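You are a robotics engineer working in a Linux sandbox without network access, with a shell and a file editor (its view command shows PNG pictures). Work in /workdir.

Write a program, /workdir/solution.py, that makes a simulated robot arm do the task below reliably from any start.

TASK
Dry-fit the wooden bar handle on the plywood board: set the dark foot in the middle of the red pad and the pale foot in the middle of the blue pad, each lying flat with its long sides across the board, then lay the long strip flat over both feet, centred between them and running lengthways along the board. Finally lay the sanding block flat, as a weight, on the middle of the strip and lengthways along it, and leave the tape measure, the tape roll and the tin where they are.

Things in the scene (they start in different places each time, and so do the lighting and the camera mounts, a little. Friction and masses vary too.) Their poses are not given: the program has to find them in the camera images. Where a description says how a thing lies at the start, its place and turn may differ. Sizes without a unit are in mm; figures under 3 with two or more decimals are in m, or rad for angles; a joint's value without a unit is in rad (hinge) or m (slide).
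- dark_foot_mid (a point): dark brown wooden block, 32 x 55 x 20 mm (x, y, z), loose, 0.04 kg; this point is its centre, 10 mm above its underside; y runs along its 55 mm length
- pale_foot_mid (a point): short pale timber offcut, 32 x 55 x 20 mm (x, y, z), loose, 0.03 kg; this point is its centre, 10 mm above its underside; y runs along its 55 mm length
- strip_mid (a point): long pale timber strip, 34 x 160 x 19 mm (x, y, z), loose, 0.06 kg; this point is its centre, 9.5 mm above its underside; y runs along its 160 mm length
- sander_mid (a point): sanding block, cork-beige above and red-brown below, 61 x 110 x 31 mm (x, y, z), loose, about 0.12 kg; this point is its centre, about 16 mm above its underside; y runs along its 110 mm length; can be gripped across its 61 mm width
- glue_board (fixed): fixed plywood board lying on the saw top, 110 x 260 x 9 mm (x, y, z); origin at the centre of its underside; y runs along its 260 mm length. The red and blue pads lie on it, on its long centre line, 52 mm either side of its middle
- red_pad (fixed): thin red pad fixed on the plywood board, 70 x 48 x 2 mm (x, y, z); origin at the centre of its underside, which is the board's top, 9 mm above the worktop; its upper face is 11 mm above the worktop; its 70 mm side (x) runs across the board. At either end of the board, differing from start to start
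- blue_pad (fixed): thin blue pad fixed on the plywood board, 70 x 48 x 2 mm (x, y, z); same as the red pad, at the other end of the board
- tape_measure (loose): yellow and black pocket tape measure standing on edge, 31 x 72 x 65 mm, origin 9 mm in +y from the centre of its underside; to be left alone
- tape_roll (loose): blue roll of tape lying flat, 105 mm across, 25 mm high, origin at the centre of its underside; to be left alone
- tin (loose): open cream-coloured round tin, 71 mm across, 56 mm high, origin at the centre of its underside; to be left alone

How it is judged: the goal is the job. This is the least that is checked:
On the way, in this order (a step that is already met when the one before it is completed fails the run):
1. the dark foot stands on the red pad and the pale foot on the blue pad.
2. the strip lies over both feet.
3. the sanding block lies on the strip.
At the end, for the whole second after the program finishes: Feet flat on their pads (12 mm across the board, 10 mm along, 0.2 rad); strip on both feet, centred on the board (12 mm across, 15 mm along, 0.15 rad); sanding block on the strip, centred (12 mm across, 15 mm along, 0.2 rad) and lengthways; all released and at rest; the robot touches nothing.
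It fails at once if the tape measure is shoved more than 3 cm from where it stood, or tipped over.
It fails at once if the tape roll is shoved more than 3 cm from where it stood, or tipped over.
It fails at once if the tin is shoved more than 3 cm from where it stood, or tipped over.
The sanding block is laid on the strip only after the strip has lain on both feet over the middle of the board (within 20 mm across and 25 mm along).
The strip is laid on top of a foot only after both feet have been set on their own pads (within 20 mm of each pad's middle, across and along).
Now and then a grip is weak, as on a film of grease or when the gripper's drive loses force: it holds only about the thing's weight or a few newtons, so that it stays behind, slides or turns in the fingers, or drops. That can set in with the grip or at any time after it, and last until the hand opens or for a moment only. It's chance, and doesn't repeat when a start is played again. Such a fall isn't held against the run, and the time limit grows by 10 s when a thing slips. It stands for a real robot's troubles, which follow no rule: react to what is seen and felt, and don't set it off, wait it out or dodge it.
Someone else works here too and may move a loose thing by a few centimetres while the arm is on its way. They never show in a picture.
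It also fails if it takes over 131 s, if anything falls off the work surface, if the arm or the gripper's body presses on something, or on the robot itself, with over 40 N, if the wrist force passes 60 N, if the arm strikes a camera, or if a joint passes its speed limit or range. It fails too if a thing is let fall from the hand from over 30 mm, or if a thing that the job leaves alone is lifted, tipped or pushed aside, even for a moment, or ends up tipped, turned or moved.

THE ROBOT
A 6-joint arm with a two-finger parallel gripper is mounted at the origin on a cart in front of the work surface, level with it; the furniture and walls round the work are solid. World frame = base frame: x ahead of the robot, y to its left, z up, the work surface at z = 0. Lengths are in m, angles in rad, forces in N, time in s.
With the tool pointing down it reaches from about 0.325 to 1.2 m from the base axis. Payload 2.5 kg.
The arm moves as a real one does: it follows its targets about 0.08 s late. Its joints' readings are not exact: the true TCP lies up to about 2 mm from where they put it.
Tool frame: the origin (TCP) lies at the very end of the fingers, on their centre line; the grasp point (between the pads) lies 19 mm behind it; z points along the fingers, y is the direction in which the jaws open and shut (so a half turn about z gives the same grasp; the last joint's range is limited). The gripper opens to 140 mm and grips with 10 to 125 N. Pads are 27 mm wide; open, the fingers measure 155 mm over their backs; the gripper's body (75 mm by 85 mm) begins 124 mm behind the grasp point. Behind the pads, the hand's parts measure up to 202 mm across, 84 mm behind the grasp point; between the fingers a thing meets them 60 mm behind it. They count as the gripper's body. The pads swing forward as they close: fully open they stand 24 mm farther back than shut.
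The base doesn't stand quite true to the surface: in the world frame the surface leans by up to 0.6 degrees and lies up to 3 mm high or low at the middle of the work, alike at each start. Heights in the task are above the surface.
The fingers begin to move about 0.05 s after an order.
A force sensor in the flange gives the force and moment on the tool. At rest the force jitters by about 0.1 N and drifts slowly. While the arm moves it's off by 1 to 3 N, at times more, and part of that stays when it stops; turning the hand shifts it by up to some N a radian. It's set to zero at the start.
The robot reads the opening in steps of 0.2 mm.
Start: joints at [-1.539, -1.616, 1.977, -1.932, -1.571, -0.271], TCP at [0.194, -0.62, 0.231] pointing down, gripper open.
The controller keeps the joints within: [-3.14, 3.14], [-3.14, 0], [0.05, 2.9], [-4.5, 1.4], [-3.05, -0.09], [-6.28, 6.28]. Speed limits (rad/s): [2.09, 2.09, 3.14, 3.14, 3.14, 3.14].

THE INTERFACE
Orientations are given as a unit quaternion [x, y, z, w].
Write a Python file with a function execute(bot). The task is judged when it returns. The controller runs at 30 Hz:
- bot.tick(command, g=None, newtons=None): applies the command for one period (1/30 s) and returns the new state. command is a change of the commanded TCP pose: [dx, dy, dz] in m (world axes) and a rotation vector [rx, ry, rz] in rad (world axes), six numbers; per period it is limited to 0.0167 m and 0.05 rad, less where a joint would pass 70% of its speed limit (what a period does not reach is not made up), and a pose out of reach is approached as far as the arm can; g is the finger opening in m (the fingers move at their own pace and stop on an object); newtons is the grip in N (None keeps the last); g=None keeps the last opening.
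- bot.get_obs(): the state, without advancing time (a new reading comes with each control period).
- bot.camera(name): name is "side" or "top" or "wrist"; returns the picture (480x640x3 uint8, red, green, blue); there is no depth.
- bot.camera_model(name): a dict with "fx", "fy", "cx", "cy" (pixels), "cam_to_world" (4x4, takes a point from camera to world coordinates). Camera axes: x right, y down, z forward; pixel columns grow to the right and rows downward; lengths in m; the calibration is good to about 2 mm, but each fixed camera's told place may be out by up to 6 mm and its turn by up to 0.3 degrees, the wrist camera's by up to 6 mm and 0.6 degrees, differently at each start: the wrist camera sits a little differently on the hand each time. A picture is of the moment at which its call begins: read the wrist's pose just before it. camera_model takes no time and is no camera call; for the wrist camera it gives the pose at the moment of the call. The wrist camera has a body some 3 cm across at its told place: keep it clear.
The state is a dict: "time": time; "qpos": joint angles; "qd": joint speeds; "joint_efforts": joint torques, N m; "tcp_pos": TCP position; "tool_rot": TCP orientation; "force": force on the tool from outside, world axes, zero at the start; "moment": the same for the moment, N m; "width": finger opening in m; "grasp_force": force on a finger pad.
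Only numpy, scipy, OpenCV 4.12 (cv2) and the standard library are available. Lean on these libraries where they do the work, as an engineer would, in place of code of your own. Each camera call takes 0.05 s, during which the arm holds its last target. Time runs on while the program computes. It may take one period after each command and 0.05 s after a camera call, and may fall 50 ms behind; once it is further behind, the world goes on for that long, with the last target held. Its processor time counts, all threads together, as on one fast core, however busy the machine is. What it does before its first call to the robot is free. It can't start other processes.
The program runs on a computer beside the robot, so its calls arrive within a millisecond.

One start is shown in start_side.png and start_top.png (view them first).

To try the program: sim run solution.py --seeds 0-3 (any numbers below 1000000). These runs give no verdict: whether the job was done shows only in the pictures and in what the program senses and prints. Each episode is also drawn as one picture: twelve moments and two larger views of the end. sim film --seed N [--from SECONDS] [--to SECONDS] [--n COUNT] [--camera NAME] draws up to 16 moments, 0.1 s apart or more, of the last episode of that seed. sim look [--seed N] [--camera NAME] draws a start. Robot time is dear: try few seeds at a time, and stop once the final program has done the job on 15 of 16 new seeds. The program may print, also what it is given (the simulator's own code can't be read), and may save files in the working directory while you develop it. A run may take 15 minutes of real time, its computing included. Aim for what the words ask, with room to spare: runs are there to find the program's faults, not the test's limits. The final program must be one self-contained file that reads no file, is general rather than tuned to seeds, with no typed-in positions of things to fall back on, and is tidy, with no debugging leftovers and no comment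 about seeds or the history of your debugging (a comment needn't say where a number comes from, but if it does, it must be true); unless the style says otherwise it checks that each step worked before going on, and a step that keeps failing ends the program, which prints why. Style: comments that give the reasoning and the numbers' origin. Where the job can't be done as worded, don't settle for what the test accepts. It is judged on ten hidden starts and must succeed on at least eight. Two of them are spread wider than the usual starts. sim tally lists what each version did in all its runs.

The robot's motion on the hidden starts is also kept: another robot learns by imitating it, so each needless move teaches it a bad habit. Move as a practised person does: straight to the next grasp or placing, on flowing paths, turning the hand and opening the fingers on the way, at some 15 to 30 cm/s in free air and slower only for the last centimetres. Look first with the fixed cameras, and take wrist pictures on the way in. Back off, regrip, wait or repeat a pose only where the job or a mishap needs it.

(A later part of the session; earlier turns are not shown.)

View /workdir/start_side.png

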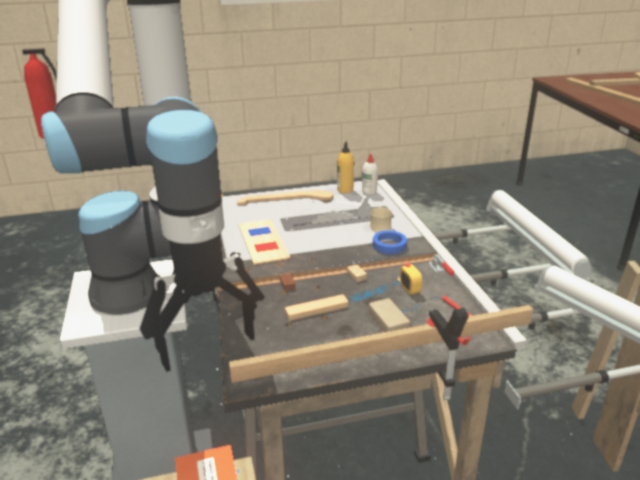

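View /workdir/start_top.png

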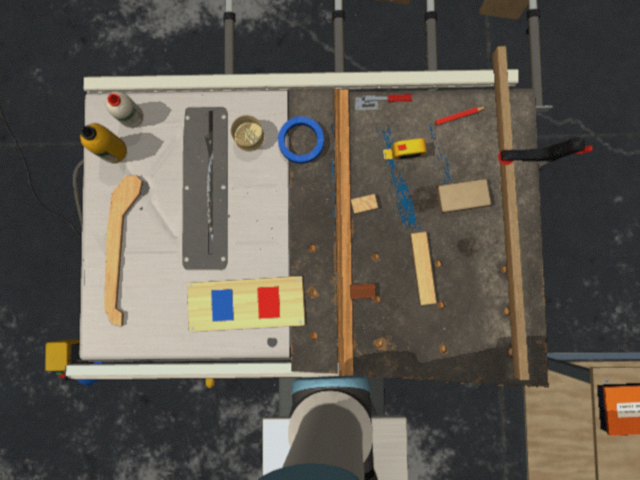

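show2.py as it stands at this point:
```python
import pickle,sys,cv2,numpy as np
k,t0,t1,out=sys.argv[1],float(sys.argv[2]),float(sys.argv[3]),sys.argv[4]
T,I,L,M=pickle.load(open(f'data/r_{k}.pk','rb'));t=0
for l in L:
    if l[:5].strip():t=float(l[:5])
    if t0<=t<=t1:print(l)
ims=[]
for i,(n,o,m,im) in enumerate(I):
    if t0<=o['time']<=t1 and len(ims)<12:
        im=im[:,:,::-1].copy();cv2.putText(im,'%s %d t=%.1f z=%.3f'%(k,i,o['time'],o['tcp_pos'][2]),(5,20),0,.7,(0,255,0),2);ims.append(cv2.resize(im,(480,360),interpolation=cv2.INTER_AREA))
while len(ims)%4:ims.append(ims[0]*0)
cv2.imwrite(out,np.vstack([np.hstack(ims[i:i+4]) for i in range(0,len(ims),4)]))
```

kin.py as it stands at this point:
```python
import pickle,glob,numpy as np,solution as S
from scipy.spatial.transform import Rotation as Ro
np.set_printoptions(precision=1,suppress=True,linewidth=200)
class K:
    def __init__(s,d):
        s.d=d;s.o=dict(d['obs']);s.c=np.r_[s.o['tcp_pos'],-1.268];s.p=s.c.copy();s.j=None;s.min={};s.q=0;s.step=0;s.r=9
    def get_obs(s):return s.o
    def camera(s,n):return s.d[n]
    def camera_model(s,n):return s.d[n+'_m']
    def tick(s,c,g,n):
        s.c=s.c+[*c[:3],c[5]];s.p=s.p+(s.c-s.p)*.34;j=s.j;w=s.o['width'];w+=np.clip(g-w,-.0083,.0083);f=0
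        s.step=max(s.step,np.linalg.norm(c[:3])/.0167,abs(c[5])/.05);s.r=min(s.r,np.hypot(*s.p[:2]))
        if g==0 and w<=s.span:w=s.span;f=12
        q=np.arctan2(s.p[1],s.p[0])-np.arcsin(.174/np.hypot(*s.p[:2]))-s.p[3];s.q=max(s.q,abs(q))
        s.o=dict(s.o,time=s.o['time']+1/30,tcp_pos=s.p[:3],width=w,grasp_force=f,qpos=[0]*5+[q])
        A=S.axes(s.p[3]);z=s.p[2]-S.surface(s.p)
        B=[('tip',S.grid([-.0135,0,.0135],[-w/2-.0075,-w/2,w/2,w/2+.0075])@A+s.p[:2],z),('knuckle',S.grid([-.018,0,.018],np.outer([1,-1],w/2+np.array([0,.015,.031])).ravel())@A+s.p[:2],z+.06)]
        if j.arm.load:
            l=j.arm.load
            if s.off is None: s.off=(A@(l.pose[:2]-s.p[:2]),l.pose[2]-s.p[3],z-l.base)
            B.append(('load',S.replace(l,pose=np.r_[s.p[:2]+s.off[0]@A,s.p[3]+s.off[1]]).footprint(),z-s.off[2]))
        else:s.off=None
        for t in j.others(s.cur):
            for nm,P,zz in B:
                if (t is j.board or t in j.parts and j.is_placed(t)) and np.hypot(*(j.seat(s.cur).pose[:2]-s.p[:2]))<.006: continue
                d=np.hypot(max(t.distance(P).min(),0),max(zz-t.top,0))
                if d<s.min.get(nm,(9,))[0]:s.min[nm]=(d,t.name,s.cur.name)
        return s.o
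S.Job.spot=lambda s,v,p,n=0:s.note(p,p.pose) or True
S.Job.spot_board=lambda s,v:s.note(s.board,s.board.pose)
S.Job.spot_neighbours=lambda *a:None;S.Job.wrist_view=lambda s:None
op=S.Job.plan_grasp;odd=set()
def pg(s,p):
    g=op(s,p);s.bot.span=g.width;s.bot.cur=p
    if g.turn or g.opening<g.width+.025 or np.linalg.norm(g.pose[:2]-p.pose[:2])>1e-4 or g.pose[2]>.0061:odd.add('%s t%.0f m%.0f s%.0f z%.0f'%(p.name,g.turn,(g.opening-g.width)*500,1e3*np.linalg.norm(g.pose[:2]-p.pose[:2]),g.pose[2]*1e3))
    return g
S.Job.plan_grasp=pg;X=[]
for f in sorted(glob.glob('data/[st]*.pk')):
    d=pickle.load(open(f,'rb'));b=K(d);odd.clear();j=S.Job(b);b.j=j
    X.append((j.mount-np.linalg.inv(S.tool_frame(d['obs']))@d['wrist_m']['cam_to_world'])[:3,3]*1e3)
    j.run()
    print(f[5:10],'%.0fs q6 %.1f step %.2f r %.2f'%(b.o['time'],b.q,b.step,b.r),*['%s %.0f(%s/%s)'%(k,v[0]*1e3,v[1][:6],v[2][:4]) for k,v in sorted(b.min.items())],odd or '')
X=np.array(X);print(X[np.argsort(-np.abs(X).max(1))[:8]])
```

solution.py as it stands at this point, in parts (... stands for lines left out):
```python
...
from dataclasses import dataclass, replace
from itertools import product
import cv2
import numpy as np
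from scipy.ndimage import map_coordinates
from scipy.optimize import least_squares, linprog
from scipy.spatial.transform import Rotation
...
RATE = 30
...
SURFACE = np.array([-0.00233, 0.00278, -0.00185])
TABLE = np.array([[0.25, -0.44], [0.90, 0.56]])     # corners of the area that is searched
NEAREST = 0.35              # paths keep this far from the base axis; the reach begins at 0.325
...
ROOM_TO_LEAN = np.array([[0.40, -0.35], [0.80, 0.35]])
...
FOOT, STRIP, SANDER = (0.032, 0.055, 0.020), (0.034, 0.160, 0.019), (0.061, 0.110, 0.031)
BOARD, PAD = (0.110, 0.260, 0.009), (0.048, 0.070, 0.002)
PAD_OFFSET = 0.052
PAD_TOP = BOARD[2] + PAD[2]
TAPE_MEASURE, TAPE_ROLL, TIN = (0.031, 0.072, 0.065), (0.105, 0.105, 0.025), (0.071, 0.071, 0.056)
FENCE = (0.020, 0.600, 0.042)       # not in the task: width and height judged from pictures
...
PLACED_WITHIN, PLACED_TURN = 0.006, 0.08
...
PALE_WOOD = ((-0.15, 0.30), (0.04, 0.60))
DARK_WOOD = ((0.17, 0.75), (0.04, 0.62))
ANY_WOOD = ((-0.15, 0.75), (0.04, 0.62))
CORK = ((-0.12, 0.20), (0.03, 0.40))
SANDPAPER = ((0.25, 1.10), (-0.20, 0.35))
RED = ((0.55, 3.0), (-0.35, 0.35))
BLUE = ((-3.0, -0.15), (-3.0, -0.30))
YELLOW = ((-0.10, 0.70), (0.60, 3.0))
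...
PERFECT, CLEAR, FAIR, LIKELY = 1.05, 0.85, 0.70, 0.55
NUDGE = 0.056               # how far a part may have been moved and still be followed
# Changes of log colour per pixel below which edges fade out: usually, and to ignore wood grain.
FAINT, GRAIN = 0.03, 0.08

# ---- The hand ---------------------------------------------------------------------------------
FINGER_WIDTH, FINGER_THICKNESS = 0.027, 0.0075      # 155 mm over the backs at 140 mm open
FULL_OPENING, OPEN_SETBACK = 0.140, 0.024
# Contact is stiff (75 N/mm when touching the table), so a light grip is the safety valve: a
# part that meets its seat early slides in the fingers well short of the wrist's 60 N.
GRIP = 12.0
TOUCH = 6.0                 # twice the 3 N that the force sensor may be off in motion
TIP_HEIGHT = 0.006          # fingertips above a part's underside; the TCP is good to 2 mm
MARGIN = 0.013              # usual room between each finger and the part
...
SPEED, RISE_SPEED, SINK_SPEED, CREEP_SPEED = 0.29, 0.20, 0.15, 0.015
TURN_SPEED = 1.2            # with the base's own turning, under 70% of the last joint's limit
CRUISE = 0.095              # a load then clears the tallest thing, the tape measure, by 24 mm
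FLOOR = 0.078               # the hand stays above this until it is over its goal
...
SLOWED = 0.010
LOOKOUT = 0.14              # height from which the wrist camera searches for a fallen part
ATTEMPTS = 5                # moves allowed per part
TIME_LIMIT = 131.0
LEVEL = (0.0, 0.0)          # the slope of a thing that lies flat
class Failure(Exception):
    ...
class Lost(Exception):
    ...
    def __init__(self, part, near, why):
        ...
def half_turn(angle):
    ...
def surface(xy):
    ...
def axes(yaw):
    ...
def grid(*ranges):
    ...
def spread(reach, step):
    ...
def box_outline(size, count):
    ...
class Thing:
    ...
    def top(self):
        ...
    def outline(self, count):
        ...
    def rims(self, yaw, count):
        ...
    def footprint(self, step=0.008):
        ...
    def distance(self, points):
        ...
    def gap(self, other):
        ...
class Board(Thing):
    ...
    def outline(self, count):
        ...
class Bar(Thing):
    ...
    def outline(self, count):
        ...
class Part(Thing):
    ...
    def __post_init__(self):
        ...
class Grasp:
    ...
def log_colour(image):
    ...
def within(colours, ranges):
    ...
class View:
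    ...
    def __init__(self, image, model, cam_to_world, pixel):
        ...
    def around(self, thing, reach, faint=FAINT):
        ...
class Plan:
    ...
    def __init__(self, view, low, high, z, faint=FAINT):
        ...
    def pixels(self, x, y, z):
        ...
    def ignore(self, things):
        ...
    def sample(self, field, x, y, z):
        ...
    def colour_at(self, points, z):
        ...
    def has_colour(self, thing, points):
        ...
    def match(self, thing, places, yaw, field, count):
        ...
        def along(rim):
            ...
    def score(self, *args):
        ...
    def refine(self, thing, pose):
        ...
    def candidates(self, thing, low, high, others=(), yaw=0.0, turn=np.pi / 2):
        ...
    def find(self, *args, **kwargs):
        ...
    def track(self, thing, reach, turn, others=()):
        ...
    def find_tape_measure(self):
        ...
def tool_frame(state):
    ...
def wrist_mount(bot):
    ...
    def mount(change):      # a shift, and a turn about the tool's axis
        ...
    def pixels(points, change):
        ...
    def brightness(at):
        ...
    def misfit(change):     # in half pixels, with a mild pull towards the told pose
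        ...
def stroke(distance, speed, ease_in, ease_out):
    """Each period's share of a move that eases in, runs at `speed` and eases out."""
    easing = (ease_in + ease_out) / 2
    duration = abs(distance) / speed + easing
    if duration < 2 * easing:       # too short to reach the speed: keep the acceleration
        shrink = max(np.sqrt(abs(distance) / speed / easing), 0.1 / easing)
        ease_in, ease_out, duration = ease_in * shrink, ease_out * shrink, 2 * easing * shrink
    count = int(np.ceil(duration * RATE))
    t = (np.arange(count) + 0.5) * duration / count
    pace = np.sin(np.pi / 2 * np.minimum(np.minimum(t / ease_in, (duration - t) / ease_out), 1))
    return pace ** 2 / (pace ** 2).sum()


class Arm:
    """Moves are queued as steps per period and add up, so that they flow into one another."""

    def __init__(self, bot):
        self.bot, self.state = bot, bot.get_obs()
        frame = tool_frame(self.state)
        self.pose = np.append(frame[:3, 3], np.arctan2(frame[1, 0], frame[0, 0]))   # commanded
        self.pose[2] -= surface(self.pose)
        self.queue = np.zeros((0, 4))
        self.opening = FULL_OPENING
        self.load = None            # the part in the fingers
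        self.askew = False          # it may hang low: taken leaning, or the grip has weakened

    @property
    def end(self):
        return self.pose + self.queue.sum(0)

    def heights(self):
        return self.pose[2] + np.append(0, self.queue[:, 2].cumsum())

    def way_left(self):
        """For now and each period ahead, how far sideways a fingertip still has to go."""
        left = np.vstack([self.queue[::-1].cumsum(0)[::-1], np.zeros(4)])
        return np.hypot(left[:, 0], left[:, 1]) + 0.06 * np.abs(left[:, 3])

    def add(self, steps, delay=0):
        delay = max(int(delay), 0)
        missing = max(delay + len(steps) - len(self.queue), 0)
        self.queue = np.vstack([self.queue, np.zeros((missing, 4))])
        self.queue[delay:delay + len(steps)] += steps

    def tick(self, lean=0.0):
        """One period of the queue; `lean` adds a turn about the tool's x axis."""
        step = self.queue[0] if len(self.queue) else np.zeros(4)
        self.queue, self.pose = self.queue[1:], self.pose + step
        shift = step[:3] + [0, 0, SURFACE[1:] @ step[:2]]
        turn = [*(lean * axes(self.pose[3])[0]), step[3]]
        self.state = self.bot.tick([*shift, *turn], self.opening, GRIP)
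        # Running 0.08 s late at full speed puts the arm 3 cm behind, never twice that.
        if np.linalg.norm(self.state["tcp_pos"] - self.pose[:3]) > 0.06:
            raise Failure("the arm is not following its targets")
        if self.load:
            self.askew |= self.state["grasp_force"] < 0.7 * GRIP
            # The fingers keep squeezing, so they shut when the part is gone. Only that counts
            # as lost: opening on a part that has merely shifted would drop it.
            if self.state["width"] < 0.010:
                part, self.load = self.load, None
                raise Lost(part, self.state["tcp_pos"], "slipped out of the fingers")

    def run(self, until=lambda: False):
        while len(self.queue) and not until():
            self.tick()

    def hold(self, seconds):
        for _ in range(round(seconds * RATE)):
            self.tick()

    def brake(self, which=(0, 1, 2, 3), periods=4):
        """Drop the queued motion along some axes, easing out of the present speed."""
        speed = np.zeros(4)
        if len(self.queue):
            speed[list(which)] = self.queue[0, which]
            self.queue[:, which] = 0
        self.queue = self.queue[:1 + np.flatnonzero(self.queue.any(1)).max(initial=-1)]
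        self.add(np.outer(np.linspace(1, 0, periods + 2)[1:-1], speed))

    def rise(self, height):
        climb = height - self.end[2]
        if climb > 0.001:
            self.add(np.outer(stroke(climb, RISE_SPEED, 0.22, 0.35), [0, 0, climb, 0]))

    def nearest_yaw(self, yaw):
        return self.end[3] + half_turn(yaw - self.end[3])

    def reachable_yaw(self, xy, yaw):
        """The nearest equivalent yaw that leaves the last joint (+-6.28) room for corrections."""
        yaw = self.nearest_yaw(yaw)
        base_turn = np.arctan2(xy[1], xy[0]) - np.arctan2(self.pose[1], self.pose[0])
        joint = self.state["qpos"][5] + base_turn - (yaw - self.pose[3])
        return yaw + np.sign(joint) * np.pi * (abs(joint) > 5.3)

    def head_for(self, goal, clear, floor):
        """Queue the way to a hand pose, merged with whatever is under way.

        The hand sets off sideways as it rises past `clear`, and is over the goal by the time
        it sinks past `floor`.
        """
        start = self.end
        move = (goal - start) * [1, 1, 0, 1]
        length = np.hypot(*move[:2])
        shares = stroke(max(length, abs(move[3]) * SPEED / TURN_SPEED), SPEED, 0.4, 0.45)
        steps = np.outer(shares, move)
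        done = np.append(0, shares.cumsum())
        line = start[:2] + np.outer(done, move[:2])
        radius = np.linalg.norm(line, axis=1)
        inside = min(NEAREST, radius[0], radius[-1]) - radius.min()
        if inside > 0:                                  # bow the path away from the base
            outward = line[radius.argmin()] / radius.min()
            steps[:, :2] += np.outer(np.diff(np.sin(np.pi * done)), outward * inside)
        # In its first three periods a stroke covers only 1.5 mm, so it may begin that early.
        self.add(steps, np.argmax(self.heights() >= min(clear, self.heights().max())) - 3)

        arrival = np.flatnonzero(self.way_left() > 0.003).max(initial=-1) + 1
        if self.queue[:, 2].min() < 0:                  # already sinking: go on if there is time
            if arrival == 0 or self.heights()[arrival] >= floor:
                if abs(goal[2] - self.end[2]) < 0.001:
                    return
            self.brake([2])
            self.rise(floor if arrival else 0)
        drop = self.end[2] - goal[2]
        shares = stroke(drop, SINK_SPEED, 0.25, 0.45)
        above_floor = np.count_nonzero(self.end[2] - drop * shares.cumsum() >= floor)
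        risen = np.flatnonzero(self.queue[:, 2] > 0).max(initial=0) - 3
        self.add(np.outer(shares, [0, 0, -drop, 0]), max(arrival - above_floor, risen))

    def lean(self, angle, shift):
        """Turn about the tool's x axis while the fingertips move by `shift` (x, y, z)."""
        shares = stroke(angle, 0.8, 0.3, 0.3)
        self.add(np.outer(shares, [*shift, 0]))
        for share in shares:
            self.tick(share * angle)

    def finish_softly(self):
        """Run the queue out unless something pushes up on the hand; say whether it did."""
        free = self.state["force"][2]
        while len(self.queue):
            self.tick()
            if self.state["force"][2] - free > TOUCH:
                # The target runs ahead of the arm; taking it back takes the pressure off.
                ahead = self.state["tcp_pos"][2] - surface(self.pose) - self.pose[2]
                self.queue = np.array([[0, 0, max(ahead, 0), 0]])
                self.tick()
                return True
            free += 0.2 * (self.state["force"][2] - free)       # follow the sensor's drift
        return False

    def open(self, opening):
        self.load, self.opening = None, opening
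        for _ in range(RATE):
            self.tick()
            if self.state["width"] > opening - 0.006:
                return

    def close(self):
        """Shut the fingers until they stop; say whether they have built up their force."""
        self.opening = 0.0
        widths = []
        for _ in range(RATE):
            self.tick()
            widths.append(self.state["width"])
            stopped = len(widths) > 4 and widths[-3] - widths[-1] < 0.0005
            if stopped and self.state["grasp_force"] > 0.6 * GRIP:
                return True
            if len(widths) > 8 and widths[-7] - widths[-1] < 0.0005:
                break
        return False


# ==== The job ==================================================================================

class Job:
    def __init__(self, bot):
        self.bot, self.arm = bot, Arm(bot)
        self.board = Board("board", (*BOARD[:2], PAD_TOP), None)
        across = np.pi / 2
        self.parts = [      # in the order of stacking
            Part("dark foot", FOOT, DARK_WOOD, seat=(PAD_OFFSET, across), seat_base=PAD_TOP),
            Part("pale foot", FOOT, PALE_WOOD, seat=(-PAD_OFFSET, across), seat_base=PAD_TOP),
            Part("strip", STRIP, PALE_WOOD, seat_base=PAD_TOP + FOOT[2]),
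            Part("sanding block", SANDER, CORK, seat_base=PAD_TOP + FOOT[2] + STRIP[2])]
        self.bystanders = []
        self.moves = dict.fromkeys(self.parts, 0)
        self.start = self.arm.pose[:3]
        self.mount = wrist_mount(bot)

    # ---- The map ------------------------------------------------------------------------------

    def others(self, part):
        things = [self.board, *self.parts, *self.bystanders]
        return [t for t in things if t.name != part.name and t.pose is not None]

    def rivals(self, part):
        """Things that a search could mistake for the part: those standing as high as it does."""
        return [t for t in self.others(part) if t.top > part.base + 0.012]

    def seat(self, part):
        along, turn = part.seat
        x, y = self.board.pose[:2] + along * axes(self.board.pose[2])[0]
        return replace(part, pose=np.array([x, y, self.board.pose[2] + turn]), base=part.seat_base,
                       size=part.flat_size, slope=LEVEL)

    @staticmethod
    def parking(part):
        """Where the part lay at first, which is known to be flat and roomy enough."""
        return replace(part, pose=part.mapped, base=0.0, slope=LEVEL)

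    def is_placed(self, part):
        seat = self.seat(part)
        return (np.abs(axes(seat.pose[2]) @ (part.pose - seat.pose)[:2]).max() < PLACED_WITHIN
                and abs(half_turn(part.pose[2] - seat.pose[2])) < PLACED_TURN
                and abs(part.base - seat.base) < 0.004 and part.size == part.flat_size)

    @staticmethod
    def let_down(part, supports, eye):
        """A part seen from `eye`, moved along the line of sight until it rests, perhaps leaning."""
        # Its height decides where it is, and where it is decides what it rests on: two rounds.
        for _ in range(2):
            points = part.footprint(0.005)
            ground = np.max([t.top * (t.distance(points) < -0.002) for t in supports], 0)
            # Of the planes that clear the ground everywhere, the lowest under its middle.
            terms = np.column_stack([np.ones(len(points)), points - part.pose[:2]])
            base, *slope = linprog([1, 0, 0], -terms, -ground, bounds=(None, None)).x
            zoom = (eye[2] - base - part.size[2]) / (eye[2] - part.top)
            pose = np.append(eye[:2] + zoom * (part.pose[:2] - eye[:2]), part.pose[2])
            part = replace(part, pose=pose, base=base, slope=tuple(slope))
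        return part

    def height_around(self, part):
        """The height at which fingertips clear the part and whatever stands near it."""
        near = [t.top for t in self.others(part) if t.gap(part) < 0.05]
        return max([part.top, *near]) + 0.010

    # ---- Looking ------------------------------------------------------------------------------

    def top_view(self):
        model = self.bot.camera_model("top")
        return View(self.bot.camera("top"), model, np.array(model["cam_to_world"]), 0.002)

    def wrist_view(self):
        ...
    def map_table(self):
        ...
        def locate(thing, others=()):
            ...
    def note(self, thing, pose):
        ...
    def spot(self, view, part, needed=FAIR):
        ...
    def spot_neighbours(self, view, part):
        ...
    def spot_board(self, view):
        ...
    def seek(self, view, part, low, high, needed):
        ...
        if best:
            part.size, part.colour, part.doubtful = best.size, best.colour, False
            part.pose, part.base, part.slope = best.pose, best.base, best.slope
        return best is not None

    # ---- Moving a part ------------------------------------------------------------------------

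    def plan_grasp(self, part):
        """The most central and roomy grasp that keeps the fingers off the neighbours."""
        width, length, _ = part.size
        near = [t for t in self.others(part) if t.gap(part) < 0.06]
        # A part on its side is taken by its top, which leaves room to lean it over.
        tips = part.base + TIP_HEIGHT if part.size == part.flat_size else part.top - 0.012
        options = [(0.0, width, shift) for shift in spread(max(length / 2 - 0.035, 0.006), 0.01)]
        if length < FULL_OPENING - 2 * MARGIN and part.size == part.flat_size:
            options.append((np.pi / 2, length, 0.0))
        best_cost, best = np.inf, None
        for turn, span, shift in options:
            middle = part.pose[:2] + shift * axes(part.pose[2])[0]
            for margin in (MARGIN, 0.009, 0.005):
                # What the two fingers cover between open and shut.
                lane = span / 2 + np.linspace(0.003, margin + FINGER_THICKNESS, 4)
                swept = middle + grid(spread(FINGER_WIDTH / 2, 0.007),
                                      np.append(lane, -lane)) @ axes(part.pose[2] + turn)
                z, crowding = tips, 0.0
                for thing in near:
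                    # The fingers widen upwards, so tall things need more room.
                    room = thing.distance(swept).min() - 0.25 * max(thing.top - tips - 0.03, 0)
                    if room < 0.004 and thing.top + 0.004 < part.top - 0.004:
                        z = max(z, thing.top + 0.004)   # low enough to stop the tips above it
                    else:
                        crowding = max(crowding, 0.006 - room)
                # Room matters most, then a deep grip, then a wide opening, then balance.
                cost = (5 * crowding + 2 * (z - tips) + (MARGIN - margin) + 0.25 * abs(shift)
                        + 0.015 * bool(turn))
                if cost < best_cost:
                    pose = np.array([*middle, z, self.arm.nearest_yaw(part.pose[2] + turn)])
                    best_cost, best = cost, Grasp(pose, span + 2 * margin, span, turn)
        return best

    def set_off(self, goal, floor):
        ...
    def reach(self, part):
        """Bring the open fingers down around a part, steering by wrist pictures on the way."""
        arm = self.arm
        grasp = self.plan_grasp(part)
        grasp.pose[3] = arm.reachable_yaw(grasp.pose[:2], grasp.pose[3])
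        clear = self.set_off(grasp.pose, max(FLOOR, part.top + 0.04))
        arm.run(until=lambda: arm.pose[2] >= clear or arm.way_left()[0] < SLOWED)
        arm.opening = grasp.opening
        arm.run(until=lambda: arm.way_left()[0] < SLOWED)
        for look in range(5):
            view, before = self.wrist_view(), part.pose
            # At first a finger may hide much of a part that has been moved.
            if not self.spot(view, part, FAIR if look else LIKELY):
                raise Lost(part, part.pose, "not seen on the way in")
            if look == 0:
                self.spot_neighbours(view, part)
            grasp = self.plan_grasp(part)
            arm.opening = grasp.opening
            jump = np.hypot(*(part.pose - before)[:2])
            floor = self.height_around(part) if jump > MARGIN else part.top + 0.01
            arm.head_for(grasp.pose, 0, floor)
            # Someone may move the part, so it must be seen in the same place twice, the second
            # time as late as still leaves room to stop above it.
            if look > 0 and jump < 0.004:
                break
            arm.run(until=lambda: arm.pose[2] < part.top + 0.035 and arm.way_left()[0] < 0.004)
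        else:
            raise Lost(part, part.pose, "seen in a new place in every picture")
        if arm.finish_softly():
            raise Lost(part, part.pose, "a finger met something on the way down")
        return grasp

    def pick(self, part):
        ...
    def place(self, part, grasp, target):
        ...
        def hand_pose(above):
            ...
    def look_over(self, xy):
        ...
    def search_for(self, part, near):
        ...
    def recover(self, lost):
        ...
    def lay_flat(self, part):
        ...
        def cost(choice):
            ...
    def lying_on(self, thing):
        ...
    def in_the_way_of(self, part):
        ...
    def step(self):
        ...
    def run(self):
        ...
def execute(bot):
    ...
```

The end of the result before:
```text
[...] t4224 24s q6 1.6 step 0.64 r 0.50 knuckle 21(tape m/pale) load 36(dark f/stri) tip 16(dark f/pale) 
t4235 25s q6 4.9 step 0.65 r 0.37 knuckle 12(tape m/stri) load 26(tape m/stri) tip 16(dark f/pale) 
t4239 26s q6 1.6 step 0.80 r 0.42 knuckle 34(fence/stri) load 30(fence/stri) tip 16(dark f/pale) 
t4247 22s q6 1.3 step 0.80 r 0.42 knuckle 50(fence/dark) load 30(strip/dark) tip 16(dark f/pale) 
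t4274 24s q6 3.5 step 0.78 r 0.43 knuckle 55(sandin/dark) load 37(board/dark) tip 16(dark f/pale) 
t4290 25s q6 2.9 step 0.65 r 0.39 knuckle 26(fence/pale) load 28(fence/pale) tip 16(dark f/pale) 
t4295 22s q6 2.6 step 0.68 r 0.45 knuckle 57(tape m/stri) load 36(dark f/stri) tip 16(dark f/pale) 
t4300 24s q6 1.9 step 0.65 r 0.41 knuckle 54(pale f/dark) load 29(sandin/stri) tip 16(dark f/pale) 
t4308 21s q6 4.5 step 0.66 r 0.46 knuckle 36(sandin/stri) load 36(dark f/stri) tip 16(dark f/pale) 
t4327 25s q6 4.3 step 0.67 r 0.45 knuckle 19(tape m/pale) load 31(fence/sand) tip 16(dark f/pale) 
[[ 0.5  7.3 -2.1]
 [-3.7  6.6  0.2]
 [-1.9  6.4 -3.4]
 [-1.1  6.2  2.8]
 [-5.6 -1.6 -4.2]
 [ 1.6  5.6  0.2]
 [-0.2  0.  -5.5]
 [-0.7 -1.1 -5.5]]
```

```bash
cd /workdir; python3 - <<'E'
exec(open('ed.py').read())
rep("FULL_OPENING, OPEN_SETBACK","""# The knuckles stand out 31 mm beyond each pad (202 mm across at 140 mm open), 79 mm above the
# tips. They are taken to begin 55 mm up, which allows for their own depth and some room.
KNUCKLE_REACH, KNUCKLE_HEIGHT = 0.031, 0.055
FULL_OPENING, OPEN_SETBACK""")
between("                # What the two fingers cover","                # Room matters most",'''                z, crowding = self.fit_hand(part, near, np.append(middle, part.pose[2] + turn),
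                                            span, margin, tips)
''')
rep("        near = [t for t in self.others(part) if t.gap(part) < 0.06]\n        # A part on","        near = [t for t in self.others(part) if t.gap(part) < 0.07]\n        # A part on")
rep("    def plan_grasp(",'''    @staticmethod
    def fit_hand(part, near, pose, span, margin, tips):
        """For one grasp: the tips' height that clears what it can, and the room still lacking."""
        def covered(width, reach):      # by both sides of the hand, between open and shut
            lane = span / 2 + np.linspace(0.003, margin + reach, 6)
            return pose[:2] + grid(spread(width / 2, 0.007), np.append(lane, -lane)) @ axes(pose[2])

        fingers = covered(FINGER_WIDTH, FINGER_THICKNESS)
        knuckles = covered(FINGER_WIDTH + 0.01, KNUCKLE_REACH)
        z, lacking = tips, 0.0
        for thing in near:
            # The fingers thicken upwards, so tall things need more room beside them.
            taper = 0.25 * max(thing.top - tips - 0.03, 0)
            for room, clearing in ((thing.distance(fingers).min() - taper, thing.top + 0.004),
                                   (thing.distance(knuckles).min(), thing.top - KNUCKLE_HEIGHT)):
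                if clearing > part.top - 0.005:
                    lacking = max(lacking, 0.006 - room)
                elif room < 0.005:      # low enough to stay above it and still grip
                    z = max(z, clearing)
        return z, lacking

    def plan_grasp(''')
s=s.replace("z, crowding = self.fit_hand(part, near, np.append(middle, part.pose[2] + turn),\n                                            span, margin, tips)","flat_pose = np.append(middle, part.pose[2] + turn)\n                z, lacking = self.fit_hand(part, near, flat_pose, span, margin, tips)").replace("5 * crowding","5 * lacking")
save()
k=open('kin.py').read().replace("s.min[nm]=(d,t.name,s.cur.name)","s.min[nm]=(d,t.name,s.cur.name,t.distance(P).min(),zz,t.size)").replace("    print(f[5:10]","    if b.min['load'][0]<.02:print(b.min['load'])\n    if odd or min(v[0] for v in b.min.values())<.01:print(f[5:10]");open('kin.py','w').write(k)
E
OMP_NUM_THREADS=1 python3 kin.py | head -30; awk 'length>100{print NR}' solution.py
```

```text
(np.float64(0.0), 'board', 'dark foot', np.float64(-0.054999389201137686), np.float64(0.01055836394624731), (0.11, 0.26, 0.011))
s0.pk 24s q6 2.7 step 0.64 r 0.43 knuckle 10(tape m/dark) load 0(board/dark) tip 4(board/dark) {'dark foot t0 m13 s6 z6'}
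(np.float64(0.0), 'strip', 'sanding block', np.float64(-0.016998473868107343), np.float64(0.049552260073947925), (0.034, 0.16, 0.019))
s1.pk 23s q6 2.0 step 0.79 r 0.44 knuckle 6(tape m/sand) load 0(strip/sand) tip 14(strip/sand) {'sanding block t0 m13 s10 z6'}
(np.float64(0.0), 'dark foot', 'strip', np.float64(-0.012008161778091588), np.float64(0.030559151789571422), (0.032, 0.055, 0.02))
s11.p 26s q6 3.9 step 0.77 r 0.41 knuckle 11(tape m/stri) load 0(dark f/stri) tip 14(strip/sand) {'strip t0 m13 s9 z6'}
(np.float64(0.016742788669190992), 'tape measure', 'pale foot', np.float64(0.016742788669190992), np.float64(0.03866350002894959), (np.float64(0.03783240017987262), np.float64(0.09447912126584256), np.float64(0.065)))
s5.pk 23s q6 3.6 step 0.79 r 0.42 knuckle 8(tape m/sand) load 28(tape m/stri) tip 16(dark f/pale) 
t4011 25s q6 3.2 step 0.65 r 0.41 knuckle 7(tape m/pale) load 32(pale f/dark) tip 13(dark f/pale) {'pale foot t0 m5 s0 z6'}
t4028 22s q6 4.1 step 0.78 r 0.47 knuckle 6(tape m/dark) load 36(strip/pale) tip 16(dark f/pale) {'dark foot t0 m5 s0 z6'}
(np.float64(0.0), 'dark foot', 'strip', np.float64(-0.012010455248610087), np.float64(0.03055915178918582), (0.032, 0.055, 0.02))
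t4165 21s q6 4.5 step 0.79 r 0.44 knuckle 14(tape m/stri) load 0(dark f/stri) tip 4(pale f/stri) {'strip t0 m13 s27 z6'}
t4208 25s q6 1.8 step 0.65 r 0.44 knuckle 10(tape m/pale) load 36(dark f/stri) tip 16(dark f/pale) 
[[ 0.5  7.3 -2.1]
 [-3.7  6.6  0.2]
 [-1.9  6.4 -3.4]
 [-1.1  6.2  2.8]
 [-5.6 -1.6 -4.2]
 [ 1.6  5.6  0.2]
 [-0.2  0.  -5.5]
 [-0.7 -1.1 -5.5]]
```

```bash
cd /workdir; python3 - <<'E'
exec(open('ed.py').read())
between("                # Room matters most","                if cost <",'''                # Room matters most, then a wide opening, then a deep grip, then balance.
                cost = (5 * lacking + 1.5 * (MARGIN - margin) + (z - tips) + 0.25 * abs(shift)
                        + 0.015 * bool(turn))
''')
rep("covered(FINGER_WIDTH + 0.01, KNUCKLE_REACH)","covered(FINGER_WIDTH + 0.024, KNUCKLE_REACH + 0.007)     # with room to spare")
rep("t.gap(part) < 0.07]","t.gap(part) < 0.08]")
save()
k=open('kin.py').read().replace("s.p[:2]))<.006","s.p[:2]))<.04");open('kin.py','w').write(k)
E
OMP_NUM_THREADS=1 python3 kin.py | head -24 | sed 's/np.float64//g'; awk 'length>100{print NR}' solution.py
```

```text
((0.007041255232191598), 'tape measure', 'dark foot', (0.007041255232191598), (0.03702844071766624), ((0.03807048983529959), (0.0942261005643772), (0.065)))
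s0.pk 24s q6 2.7 step 0.65 r 0.43 knuckle 8(tape m/dark) load 7(tape m/dark) tip 14(dark f/pale) {'dark foot t0 m13 s0 z10'}
s1.pk 23s q6 2.0 step 0.79 r 0.44 knuckle 7(tape m/sand) load 32(strip/dark) tip 16(dark f/pale) {'sanding block t0 m13 s0 z10'}
((0.006095689394727798), 'tape measure', 'strip', (0.006095689394727798), (0.03703091671820198), ((0.035841871909447855), (0.09353854494585506), (0.065)))
s11.p 26s q6 3.9 step 0.77 r 0.41 knuckle 7(tape m/stri) load 6(tape m/stri) tip 16(dark f/pale) {'strip t0 m13 s0 z10'}
((0.016742788669190992), 'tape measure', 'pale foot', (0.016742788669190992), (0.03866350002894959), ((0.03783240017987262), (0.09447912126584256), (0.065)))
s5.pk 23s q6 3.6 step 0.79 r 0.42 knuckle 10(tape m/sand) load 28(tape m/stri) tip 16(dark f/pale) {'sanding block t0 m13 s0 z10'}
t4011 25s q6 3.2 step 0.65 r 0.41 knuckle 6(tape m/pale) load 32(pale f/dark) tip 15(pale f/stri) {'pale foot t0 m13 s0 z10'}
t4028 22s q6 4.1 step 0.78 r 0.47 knuckle 6(tape m/dark) load 36(strip/pale) tip 14(dark f/pale) {'dark foot t0 m13 s0 z10'}
t4165 21s q6 4.5 step 0.79 r 0.44 knuckle 6(tape m/stri) load 38(pale f/dark) tip 16(dark f/pale) {'strip t0 m13 s0 z10'}
t4208 25s q6 1.8 step 0.65 r 0.44 knuckle 11(tape m/pale) load 37(strip/dark) tip 15(pale f/stri) {'pale foot t0 m13 s0 z10'}
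t4235 25s q6 4.9 step 0.65 r 0.37 knuckle 16(tape m/stri) load 26(tape m/stri) tip 16(dark f/pale) {'strip t0 m13 s9 z6'}
[[ 0.5  7.3 -2.1]
 [-3.7  6.6  0.2]
 [-1.9  6.4 -3.4]
 [-1.1  6.2  2.8]
 [-5.6 -1.6 -4.2]
 [ 1.6  5.6  0.2]
 [-0.2  0.  -5.5]
 [-0.7 -1.1 -5.5]]
```

```bash
cd /workdir; (cat solution.py rec_body.py inj.py; echo "_SALT=0;_MODES=['stay','mid','board','board','low']") > dev.py; sim run dev.py --seeds 18;  (cat solution.py rec_body.py inj.py; echo "_SALT=7;_MODES=['mid','board','board','no']") > dev.py; sim run dev.py --seeds 22
```

```text
seed 18: ran (53.8 s, 3.7 s of it while the program computed)
  peaks (forces smoothed over 0.04 s; joint_speed as a share of its limit): {'wrist_N': 14.35, 'joint_speed': 0.49}; upsets: ['dark_foot was moved 35 mm at 2.4 s']
  printed:
    inject dark foot board t=5.2 [ 0.389  0.237  0.095 -2.857]
    dark foot: slipped out of the fingers
    inject pale foot board t=15.6 [ 0.419  0.129  0.095 -2.896]
    pale foot: slipped out of the fingers
    pale foot: not lying flat; leaning it over
    inject strip mid t=32.2 [ 0.39   0.15   0.095 -1.707]
    strip: slipped out of the fingers
    strip: slipped out of the fingers
    inject sanding block board t=43.4 [ 0.388  0.244  0.107 -1.585]
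    sanding block: slipped out of the fingers
    strip: parking it to get at the dark foot
    strip: not seen on the way in
    Stopped the strip is lost: no camera shows it
    final da[ 0.5 -2.2  5.8] pa[ 1.  -4.7 -5. ] st[   5.9   15.8 -169.6] sa[-12.3 -99.5  70.7]
    key 4785 weak? [ 8.3 14.  35.3]
seed 18 drawn, picture: /workdir/pics/film_85_18.png
1 run
seed 22: ran (51.56 s, 1.96 s of it while the program computed)
  peaks (forces smoothed over 0.04 s; joint_speed as a share of its limit): {'wrist_N': 20.04, 'joint_speed': 0.47}
  printed:
    inject dark foot board t=5.3 [0.422 0.234 0.084 0.351]
    dark foot: slipped out of the fingers
    inject strip mid t=20.0 [ 0.503  0.09   0.095 -0.757]
    strip: slipped out of the fingers
    inject sanding block board t=29.7 [ 0.444  0.157  0.107 -1.175]
    sanding block: slipped out of the fingers
    strip: parking it to get at the dark foot
    Done
    final da[-1.2  0.5 -2.5] pa[-0.4 -1.1  6.7] st[-0.7 -0.6 -5.4] sa[  0.4  -0.2 -15.8]
    key 5815 weak? []
seed 22 drawn, picture: /workdir/pics/film_86_22.png
1 run
```

```bash
cd /workdir; python3 show2.py 4785 43 60 a.png | grep -v 'sanding block r 8' | awk '!/r 8/ || $0 ~ /s0.[6-9]/' | head -40
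```

View /workdir/a.png

```text
 44.6 board         r16 s0.89 [ 0.  -0.9  3.3]
 44.6 strip         r 3 s0.56 [ 6.   2.6 57.1]
 44.6 strip         r56 s0.57 [ -16.     4.9 -171.2]
 44.6 strip         r20 s0.65 [ -13.6   16.4 -172.9]
 44.6 pale foot     r 3 s0.78 [ 4.7  0.4 -2.5]
 44.6 pale foot     r56 s0.72 [-0.4  0.9 10.8]
 44.6 dark foot     r 3 s0.00 None
 44.6 dark foot     r56 s0.00 None
 45.4 strip         r 3 s0.75 [-1.7  4.7  0. ]
 45.4 strip         r56 s0.61 [-1.3  4.4 -5.4]
 45.7 strip         r 3 s0.66 [ 0.  -0.4 -5.4]
 45.7 strip         r56 s0.62 [ 0.  -0.4 -5.4]
 46.1 strip         r 3 s0.71 [0.4 0.  0. ]
 46.1 strip         r56 s0.64 [ 0.   0.  -5.4]
 46.9 board         r16 s0.91 [ 0.  -0.4 -6.7]
 46.9 pale foot     r 3 s0.80 [  0.    0.4 -13.3]
 46.9 pale foot     r56 s0.77 [ -5.7   0.4 -21.7]
 46.9 dark foot     r 3 s0.00 None
 46.9 dark foot     r56 s0.51 [ 28.4 -53.7  43.3]
 47.2 strip         r 8 s0.64 [0. 0. 0.]
 47.3 strip         r 8 s0.60 [-11.   -4.9 103.3]
 47.7 strip         r 8 s0.69 [ 0.4 -2.3 38.3]
 47.7 strip         r 8 s0.65 [0.4 4.5 5.4]
 51.7 strip         r 8 s0.82 [0. 0. 0.]
 51.7 strip         r 8 s0.82 [0. 0. 0.]
 51.7 strip         r 8 s0.82 [-9.3  0.   0. ]
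 51.9 strip         r 8 s0.82 [-8.  -0.7 16.7]
 51.9 strip         r 8 s0.82 [ 0.7 -0.7 16.7]
 51.9 strip         r 8 s0.81 [-0.7  0.   0. ]
 51.9 strip         r 8 s0.74 [-0.7  0.   0. ]
 52.0 strip         r 8 s0.82 [-8.  -0.7 16.7]
 52.0 strip         r 8 s0.81 [-1.3  0.   0. ]
 52.0 strip         r 8 s0.82 [ 2.  -0.7  8.3]
 52.0 strip         r 8 s0.73 [  2.    0.  -16.7]
 52.2 strip         r 8 s0.75 [0. 0. 0.]
 52.2 strip         r 8 s0.74 [0. 0. 0.]
 52.2 strip         r 8 s0.75 [11.3  6.  51.7]
 52.3 strip         r 8 s0.75 [ 0.   0.7 -8.3]
 52.3 strip         r 8 s0.74 [0.7 0.  0. ]
 52.3 strip         r 8 s0.75 [11.3  6.  43.3]
```

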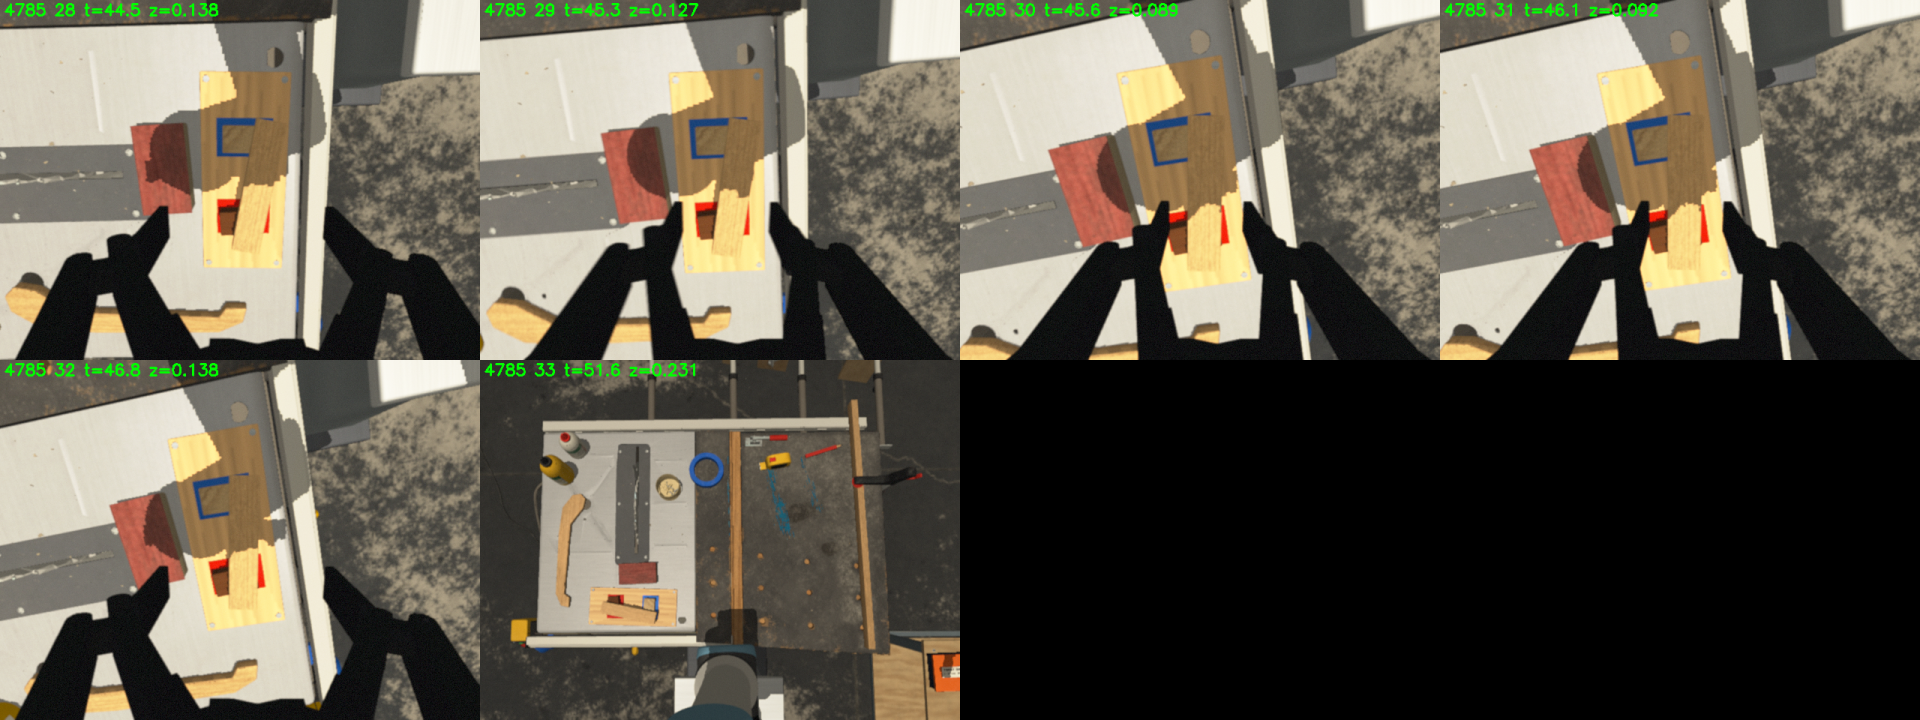

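```bash
cd /workdir; python3 - <<'E'
exec(open('ed.py').read())
rep('''            # At first a finger may hide much of a part that has been moved.
            if not self.spot(view, part, FAIR if look else LIKELY):''','''            # Less is asked at first, when a finger may hide much of a part that has been moved,
            # and of wood that lies on the board.
            if not self.spot(view, part, LIKELY if look == 0 or part.base > 0.005 else FAIR):''')
save()
E
(cat solution.py rec_body.py inj.py; echo "_SALT=0;_MODES=['stay','mid','board','board','low']") > dev.py; sim run dev.py --seeds 18; sim run solution.py --seeds 2000-2007
```

```text
seed 18: ran (66.27 s, 2.08 s of it while the program computed)
  peaks (forces smoothed over 0.04 s; joint_speed as a share of its limit): {'wrist_N': 17.97, 'joint_speed': 0.49}; upsets: ['dark_foot was moved 35 mm at 2.4 s']
  printed:
    inject dark foot board t=5.2 [ 0.389  0.237  0.095 -2.857]
    dark foot: slipped out of the fingers
    inject pale foot board t=15.7 [ 0.419  0.129  0.095 -2.898]
    pale foot: slipped out of the fingers
    pale foot: not lying flat; leaning it over
    inject strip mid t=32.2 [ 0.39   0.15   0.095 -1.707]
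    strip: slipped out of the fingers
    inject sanding block board t=41.6 [ 0.388  0.244  0.107 -1.588]
    sanding block: slipped out of the fingers
    strip: parking it to get at the dark foot
    Done
    final da[ 3.5 -3.1 58.3] pa[  0.4   1.6 -13.3] st[-0.  -0.5  6.7] sa[ 0.9 -0.8  0. ]
    key 4785 weak? []
seed 18 drawn, picture: /workdir/pics/film_87_18.png
1 run
seed 2000: ran (39.8 s, 7.13 s of it while the program computed)
  peaks (forces smoothed over 0.04 s; joint_speed as a share of its limit): {'wrist_N': 3.63, 'joint_speed': 0.26}; upsets: ['dark_foot was moved 18 mm at 2.2 s']
  printed:
    dark foot: not seen on the way in
    dark foot: not seen on the way in
    dark foot: not seen on the way in
    dark foot: not seen on the way in
    dark foot: not seen on the way in
    Stopped: the dark foot is not in place after 5 attempts.
seed 2001: ran (29.52 s, 0.37 s of it while the program computed)
  peaks (forces smoothed over 0.04 s; joint_speed as a share of its limit): {'wrist_N': 21.2, 'joint_speed': 0.45}
  printed:
    sanding block: slipped out of the fingers
    sanding block: slipped out of the fingers
    Done: all four parts were seen in place.
seed 2002: ran (28.88 s, 0.47 s of it while the program computed)
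  peaks (forces smoothed over 0.04 s; joint_speed as a share of its limit): {'wrist_N': 21.59, 'joint_speed': 0.55}
  printed:
    Done: all four parts were seen in place.
seed 2003: ran (27.72 s, 0.5 s of it while the program computed)
  peaks (forces smoothed over 0.04 s; joint_speed as a share of its limit): {'wrist_N': 16.7, 'joint_speed': 0.37}
  printed:
    Done: all four parts were seen in place.
seed 2004: ran (25.82 s, 0.37 s of it while the program computed)
  peaks (forces smoothed over 0.04 s; joint_speed as a share of its limit): {'wrist_N': 14.51, 'joint_speed': 0.43}; upsets: ['dark_foot was moved 35 mm at 2.5 s']
  printed:
    Done: all four parts were seen in place.
seed 2005: ran (24.7 s, 0.45 s of it while the program computed)
  peaks (forces smoothed over 0.04 s; joint_speed as a share of its limit): {'wrist_N': 22.25, 'joint_speed': 0.43}; upsets: ['dark_foot was moved 27 mm at 2.1 s']
  printed:
    Done: all four parts were seen in place.
seed 2006: ran (26.71 s, 0.42 s of it while the program computed)
  peaks (forces smoothed over 0.04 s; joint_speed as a share of its limit): {'wrist_N': 18.66, 'joint_speed': 0.33}; upsets: ['dark_foot was moved 24 mm at 2.3 s']
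  printed:
    Done: all four parts were seen in place.
seed 2007: ran (27.75 s, 0.4 s of it while the program computed)
  peaks (forces smoothed over 0.04 s; joint_speed as a share of its limit): {'wrist_N': 18.98, 'joint_speed': 0.49}; upsets: ['dark_foot was moved 34 mm at 2.6 s']
  printed:
    Done: all four parts were seen in place.
seed 2000 drawn, picture: /workdir/pics/film_95_2000.png
seed 2001 drawn, picture: /workdir/pics/film_95_2001.png
seed 2002 drawn, picture: /workdir/pics/film_95_2002.png
seed 2003 drawn, picture: /workdir/pics/film_95_2003.png
seed 2004 drawn, picture: /workdir/pics/film_95_2004.png
seed 2005 drawn, picture: /workdir/pics/film_95_2005.png
seed 2006 drawn, picture: /workdir/pics/film_95_2006.png
seed 2007 drawn, picture: /workdir/pics/film_95_2007.png
8 run
```

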